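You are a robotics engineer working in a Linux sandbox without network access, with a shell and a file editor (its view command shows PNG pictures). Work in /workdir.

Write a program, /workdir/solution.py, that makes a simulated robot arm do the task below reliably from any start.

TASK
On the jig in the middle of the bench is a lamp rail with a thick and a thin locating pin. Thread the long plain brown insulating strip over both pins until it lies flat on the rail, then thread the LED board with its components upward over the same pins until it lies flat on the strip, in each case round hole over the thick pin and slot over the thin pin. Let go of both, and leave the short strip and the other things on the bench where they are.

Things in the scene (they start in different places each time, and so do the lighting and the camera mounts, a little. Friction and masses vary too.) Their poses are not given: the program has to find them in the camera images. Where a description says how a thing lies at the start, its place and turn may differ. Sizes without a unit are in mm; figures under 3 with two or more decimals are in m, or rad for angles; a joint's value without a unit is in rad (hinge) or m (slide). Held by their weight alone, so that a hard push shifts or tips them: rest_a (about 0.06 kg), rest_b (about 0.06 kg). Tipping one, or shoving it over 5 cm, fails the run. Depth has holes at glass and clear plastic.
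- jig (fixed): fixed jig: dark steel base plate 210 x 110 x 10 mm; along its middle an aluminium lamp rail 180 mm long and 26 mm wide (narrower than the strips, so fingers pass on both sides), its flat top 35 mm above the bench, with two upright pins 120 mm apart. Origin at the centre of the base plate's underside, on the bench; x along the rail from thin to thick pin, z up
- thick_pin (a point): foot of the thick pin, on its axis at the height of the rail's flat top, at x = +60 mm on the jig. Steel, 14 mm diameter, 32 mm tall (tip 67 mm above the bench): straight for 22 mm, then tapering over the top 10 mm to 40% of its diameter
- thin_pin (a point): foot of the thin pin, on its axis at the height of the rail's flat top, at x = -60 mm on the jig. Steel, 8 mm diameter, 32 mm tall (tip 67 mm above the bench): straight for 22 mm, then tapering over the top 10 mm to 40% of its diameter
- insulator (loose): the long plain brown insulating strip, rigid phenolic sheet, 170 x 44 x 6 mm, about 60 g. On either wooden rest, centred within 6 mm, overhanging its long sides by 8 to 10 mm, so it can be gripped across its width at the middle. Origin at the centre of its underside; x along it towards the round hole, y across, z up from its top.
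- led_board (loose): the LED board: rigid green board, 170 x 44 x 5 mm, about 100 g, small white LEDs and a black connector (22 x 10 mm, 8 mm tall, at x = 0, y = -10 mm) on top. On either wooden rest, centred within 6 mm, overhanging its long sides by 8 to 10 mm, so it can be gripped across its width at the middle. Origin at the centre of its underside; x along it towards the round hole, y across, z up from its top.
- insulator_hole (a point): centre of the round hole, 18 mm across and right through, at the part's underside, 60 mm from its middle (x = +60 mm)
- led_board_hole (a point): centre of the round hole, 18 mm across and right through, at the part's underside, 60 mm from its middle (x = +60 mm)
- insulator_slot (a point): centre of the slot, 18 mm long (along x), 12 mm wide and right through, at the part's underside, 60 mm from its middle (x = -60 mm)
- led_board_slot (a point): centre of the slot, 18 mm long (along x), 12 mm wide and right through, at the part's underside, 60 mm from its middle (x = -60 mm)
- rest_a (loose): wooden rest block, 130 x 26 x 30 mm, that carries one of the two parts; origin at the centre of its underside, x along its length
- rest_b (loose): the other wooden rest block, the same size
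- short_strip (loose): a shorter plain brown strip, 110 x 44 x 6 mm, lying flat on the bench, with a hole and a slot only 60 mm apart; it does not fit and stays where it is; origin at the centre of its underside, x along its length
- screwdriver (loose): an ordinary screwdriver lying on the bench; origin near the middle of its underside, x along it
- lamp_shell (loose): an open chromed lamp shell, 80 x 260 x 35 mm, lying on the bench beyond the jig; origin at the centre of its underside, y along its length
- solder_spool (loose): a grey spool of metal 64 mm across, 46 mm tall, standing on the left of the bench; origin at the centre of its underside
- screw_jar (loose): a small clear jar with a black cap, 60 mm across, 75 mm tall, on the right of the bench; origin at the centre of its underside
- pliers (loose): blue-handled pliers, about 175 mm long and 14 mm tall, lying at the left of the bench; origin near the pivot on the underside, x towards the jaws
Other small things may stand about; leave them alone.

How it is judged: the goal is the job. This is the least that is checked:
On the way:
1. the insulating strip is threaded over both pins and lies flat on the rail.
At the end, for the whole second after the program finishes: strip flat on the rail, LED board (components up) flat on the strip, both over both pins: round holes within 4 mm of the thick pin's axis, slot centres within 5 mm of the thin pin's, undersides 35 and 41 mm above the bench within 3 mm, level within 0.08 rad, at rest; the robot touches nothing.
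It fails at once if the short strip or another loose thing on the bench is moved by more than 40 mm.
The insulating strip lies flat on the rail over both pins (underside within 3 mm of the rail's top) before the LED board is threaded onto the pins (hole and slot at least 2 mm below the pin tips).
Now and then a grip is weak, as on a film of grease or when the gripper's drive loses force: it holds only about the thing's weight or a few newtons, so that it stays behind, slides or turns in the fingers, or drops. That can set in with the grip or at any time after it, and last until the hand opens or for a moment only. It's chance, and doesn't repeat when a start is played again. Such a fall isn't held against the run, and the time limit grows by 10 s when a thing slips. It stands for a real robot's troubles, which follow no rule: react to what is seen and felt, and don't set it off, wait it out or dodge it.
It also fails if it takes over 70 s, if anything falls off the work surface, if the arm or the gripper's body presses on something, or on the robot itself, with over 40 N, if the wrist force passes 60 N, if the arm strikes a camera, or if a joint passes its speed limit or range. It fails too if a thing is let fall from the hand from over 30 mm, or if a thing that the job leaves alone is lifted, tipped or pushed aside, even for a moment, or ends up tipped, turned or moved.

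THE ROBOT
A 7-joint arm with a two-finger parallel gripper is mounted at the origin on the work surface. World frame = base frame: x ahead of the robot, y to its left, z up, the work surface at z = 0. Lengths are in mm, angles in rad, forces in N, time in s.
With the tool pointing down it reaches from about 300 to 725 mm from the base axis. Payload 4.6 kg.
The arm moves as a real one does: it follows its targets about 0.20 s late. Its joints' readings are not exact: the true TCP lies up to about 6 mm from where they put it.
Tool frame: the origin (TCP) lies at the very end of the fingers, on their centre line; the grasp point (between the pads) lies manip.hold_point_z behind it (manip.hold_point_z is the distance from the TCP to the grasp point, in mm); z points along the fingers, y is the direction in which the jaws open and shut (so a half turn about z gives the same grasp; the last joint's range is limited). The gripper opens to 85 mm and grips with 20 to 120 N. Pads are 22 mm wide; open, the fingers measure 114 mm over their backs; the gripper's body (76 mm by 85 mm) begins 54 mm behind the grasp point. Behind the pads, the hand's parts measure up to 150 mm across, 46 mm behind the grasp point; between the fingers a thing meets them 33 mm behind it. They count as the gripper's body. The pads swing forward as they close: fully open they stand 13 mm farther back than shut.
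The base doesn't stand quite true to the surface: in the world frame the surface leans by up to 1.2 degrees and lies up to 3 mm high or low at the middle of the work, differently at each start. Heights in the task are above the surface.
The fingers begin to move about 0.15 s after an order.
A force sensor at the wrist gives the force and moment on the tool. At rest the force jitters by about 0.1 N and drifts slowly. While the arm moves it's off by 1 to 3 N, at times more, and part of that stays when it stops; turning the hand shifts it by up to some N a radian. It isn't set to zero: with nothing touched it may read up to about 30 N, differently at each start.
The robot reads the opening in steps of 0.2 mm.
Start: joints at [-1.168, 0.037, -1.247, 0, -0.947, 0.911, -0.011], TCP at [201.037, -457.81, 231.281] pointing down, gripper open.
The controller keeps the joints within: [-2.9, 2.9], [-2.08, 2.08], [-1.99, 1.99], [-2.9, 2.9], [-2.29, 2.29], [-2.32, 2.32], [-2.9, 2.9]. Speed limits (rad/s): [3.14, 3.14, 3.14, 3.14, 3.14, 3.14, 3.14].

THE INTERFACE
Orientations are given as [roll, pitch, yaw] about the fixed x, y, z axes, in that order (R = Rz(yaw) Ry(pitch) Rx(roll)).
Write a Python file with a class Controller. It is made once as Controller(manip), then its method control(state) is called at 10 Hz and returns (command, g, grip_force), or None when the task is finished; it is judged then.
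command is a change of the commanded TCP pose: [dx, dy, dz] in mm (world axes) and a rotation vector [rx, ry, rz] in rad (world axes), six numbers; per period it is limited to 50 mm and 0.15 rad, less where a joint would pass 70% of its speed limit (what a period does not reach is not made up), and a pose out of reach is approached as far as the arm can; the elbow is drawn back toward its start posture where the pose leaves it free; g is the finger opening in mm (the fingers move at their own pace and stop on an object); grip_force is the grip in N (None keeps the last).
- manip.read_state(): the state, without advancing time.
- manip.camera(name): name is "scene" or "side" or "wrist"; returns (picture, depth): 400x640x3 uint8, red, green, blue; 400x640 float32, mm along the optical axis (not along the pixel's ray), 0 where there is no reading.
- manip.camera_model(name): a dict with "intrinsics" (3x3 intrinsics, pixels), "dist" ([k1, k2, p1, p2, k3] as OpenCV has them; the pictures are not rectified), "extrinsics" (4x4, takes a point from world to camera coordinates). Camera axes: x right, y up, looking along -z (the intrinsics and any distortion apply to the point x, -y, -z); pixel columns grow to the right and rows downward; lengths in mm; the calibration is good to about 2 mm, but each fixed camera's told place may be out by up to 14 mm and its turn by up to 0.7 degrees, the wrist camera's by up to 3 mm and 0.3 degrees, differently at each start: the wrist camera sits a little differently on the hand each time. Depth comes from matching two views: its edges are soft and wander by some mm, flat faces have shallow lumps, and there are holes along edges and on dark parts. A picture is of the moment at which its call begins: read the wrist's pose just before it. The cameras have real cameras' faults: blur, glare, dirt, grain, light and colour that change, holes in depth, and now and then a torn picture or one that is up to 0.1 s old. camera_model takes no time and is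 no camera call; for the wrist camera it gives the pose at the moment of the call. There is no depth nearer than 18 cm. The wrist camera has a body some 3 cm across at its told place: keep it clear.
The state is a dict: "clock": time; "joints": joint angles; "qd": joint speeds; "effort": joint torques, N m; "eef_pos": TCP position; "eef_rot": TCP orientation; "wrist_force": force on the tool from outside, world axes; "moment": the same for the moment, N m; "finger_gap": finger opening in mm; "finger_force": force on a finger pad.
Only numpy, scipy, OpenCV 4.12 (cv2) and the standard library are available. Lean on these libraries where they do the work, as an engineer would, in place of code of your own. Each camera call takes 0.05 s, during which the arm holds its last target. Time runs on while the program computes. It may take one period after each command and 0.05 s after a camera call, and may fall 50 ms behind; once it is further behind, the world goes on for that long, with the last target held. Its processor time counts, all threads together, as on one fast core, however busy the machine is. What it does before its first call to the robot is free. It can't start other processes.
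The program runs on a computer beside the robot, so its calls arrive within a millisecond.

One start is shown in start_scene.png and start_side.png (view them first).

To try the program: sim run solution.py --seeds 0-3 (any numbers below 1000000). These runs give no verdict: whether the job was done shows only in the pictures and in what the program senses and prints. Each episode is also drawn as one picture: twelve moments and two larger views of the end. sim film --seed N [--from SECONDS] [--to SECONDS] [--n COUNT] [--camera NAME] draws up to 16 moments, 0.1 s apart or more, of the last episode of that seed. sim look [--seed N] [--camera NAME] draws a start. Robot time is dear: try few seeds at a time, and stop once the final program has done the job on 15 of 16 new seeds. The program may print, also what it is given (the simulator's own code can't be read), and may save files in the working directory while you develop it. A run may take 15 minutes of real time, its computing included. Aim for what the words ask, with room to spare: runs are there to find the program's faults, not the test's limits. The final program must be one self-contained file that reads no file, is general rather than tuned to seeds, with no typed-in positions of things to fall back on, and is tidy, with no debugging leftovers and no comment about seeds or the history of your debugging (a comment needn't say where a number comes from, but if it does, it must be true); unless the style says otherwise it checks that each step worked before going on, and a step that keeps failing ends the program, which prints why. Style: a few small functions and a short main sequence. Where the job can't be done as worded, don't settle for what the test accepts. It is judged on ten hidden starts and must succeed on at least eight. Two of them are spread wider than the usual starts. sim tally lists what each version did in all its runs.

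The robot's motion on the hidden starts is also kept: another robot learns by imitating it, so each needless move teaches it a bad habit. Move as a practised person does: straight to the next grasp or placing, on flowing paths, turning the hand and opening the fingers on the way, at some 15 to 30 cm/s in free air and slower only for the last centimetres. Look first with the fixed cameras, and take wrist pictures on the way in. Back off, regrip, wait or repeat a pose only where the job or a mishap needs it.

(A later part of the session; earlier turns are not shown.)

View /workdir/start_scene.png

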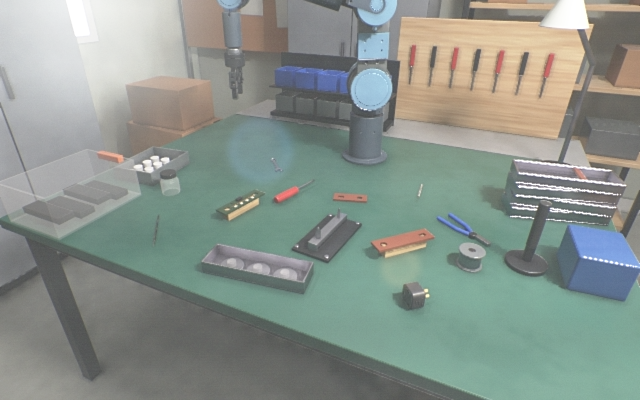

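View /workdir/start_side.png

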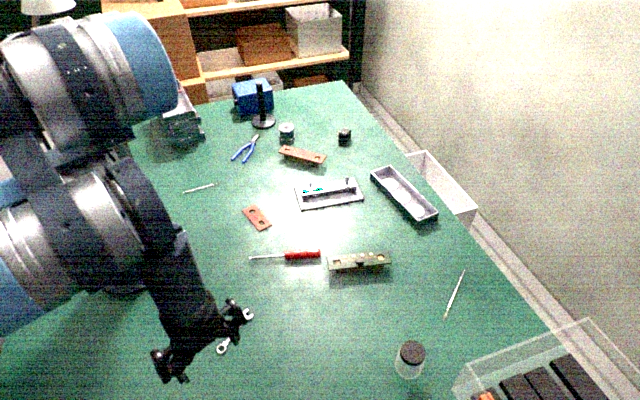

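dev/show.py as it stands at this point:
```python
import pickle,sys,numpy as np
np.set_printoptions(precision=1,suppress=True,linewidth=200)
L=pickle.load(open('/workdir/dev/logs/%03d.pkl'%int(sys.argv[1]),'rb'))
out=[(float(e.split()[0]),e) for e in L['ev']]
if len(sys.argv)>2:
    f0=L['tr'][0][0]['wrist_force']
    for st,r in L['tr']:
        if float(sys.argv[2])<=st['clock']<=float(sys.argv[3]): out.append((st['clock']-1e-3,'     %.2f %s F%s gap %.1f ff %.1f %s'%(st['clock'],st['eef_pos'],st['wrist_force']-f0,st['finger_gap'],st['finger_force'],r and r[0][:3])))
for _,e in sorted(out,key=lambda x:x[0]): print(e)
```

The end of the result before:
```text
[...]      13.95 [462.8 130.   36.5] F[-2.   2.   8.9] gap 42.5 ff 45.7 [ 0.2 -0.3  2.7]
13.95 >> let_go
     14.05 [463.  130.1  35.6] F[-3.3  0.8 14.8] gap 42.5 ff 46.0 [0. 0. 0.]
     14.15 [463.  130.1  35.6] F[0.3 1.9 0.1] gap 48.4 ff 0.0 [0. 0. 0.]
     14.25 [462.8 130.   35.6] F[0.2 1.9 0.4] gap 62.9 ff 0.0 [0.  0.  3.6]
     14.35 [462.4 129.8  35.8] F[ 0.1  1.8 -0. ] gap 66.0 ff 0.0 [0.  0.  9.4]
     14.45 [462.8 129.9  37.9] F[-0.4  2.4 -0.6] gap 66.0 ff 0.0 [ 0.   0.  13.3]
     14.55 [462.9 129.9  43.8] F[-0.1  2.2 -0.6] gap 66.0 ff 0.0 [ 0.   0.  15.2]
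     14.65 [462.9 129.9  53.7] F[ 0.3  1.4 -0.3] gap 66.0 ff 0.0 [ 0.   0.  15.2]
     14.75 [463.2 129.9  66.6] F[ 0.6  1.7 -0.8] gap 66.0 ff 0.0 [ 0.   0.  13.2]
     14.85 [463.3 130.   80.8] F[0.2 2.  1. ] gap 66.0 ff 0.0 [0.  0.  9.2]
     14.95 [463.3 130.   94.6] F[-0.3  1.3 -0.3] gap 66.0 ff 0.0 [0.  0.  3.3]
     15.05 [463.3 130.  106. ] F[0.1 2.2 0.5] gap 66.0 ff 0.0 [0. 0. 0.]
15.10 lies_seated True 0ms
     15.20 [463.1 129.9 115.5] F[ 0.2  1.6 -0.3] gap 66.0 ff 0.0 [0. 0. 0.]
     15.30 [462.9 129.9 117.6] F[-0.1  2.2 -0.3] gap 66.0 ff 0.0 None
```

View /workdir/pics/film_13_1.png

```bash
cd /workdir; cat > dev/views.py <<'E'
import pickle,sys,numpy as np,cv2
L=pickle.load(open('/workdir/dev/logs/%03d.pkl'%int(sys.argv[1]),'rb'))
a,b=(float(sys.argv[2]),float(sys.argv[3])) if len(sys.argv)>2 else (0,99)
ims=[]
for n,st,m,im,d in L['views']:
    if n=='wrist' and a<=st['clock']<=b:
        im=np.clip(im[...,::-1]*max(1,100/im.mean()),0,255).astype(np.uint8).copy();cv2.putText(im,'%.2f'%st['clock'],(5,25),0,.8,(0,255,255),2);ims.append(im)
ims=ims[:20]
while len(ims)%4: ims.append(ims[0]*0)
cv2.imwrite('/workdir/dev/a.png',cv2.resize(np.vstack([np.hstack(ims[i:i+4]) for i in range(0,len(ims),4)]),None,fx=.75,fy=.75,interpolation=cv2.INTER_AREA))
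E
python3 dev/views.py 0
```

View /workdir/dev/a.png

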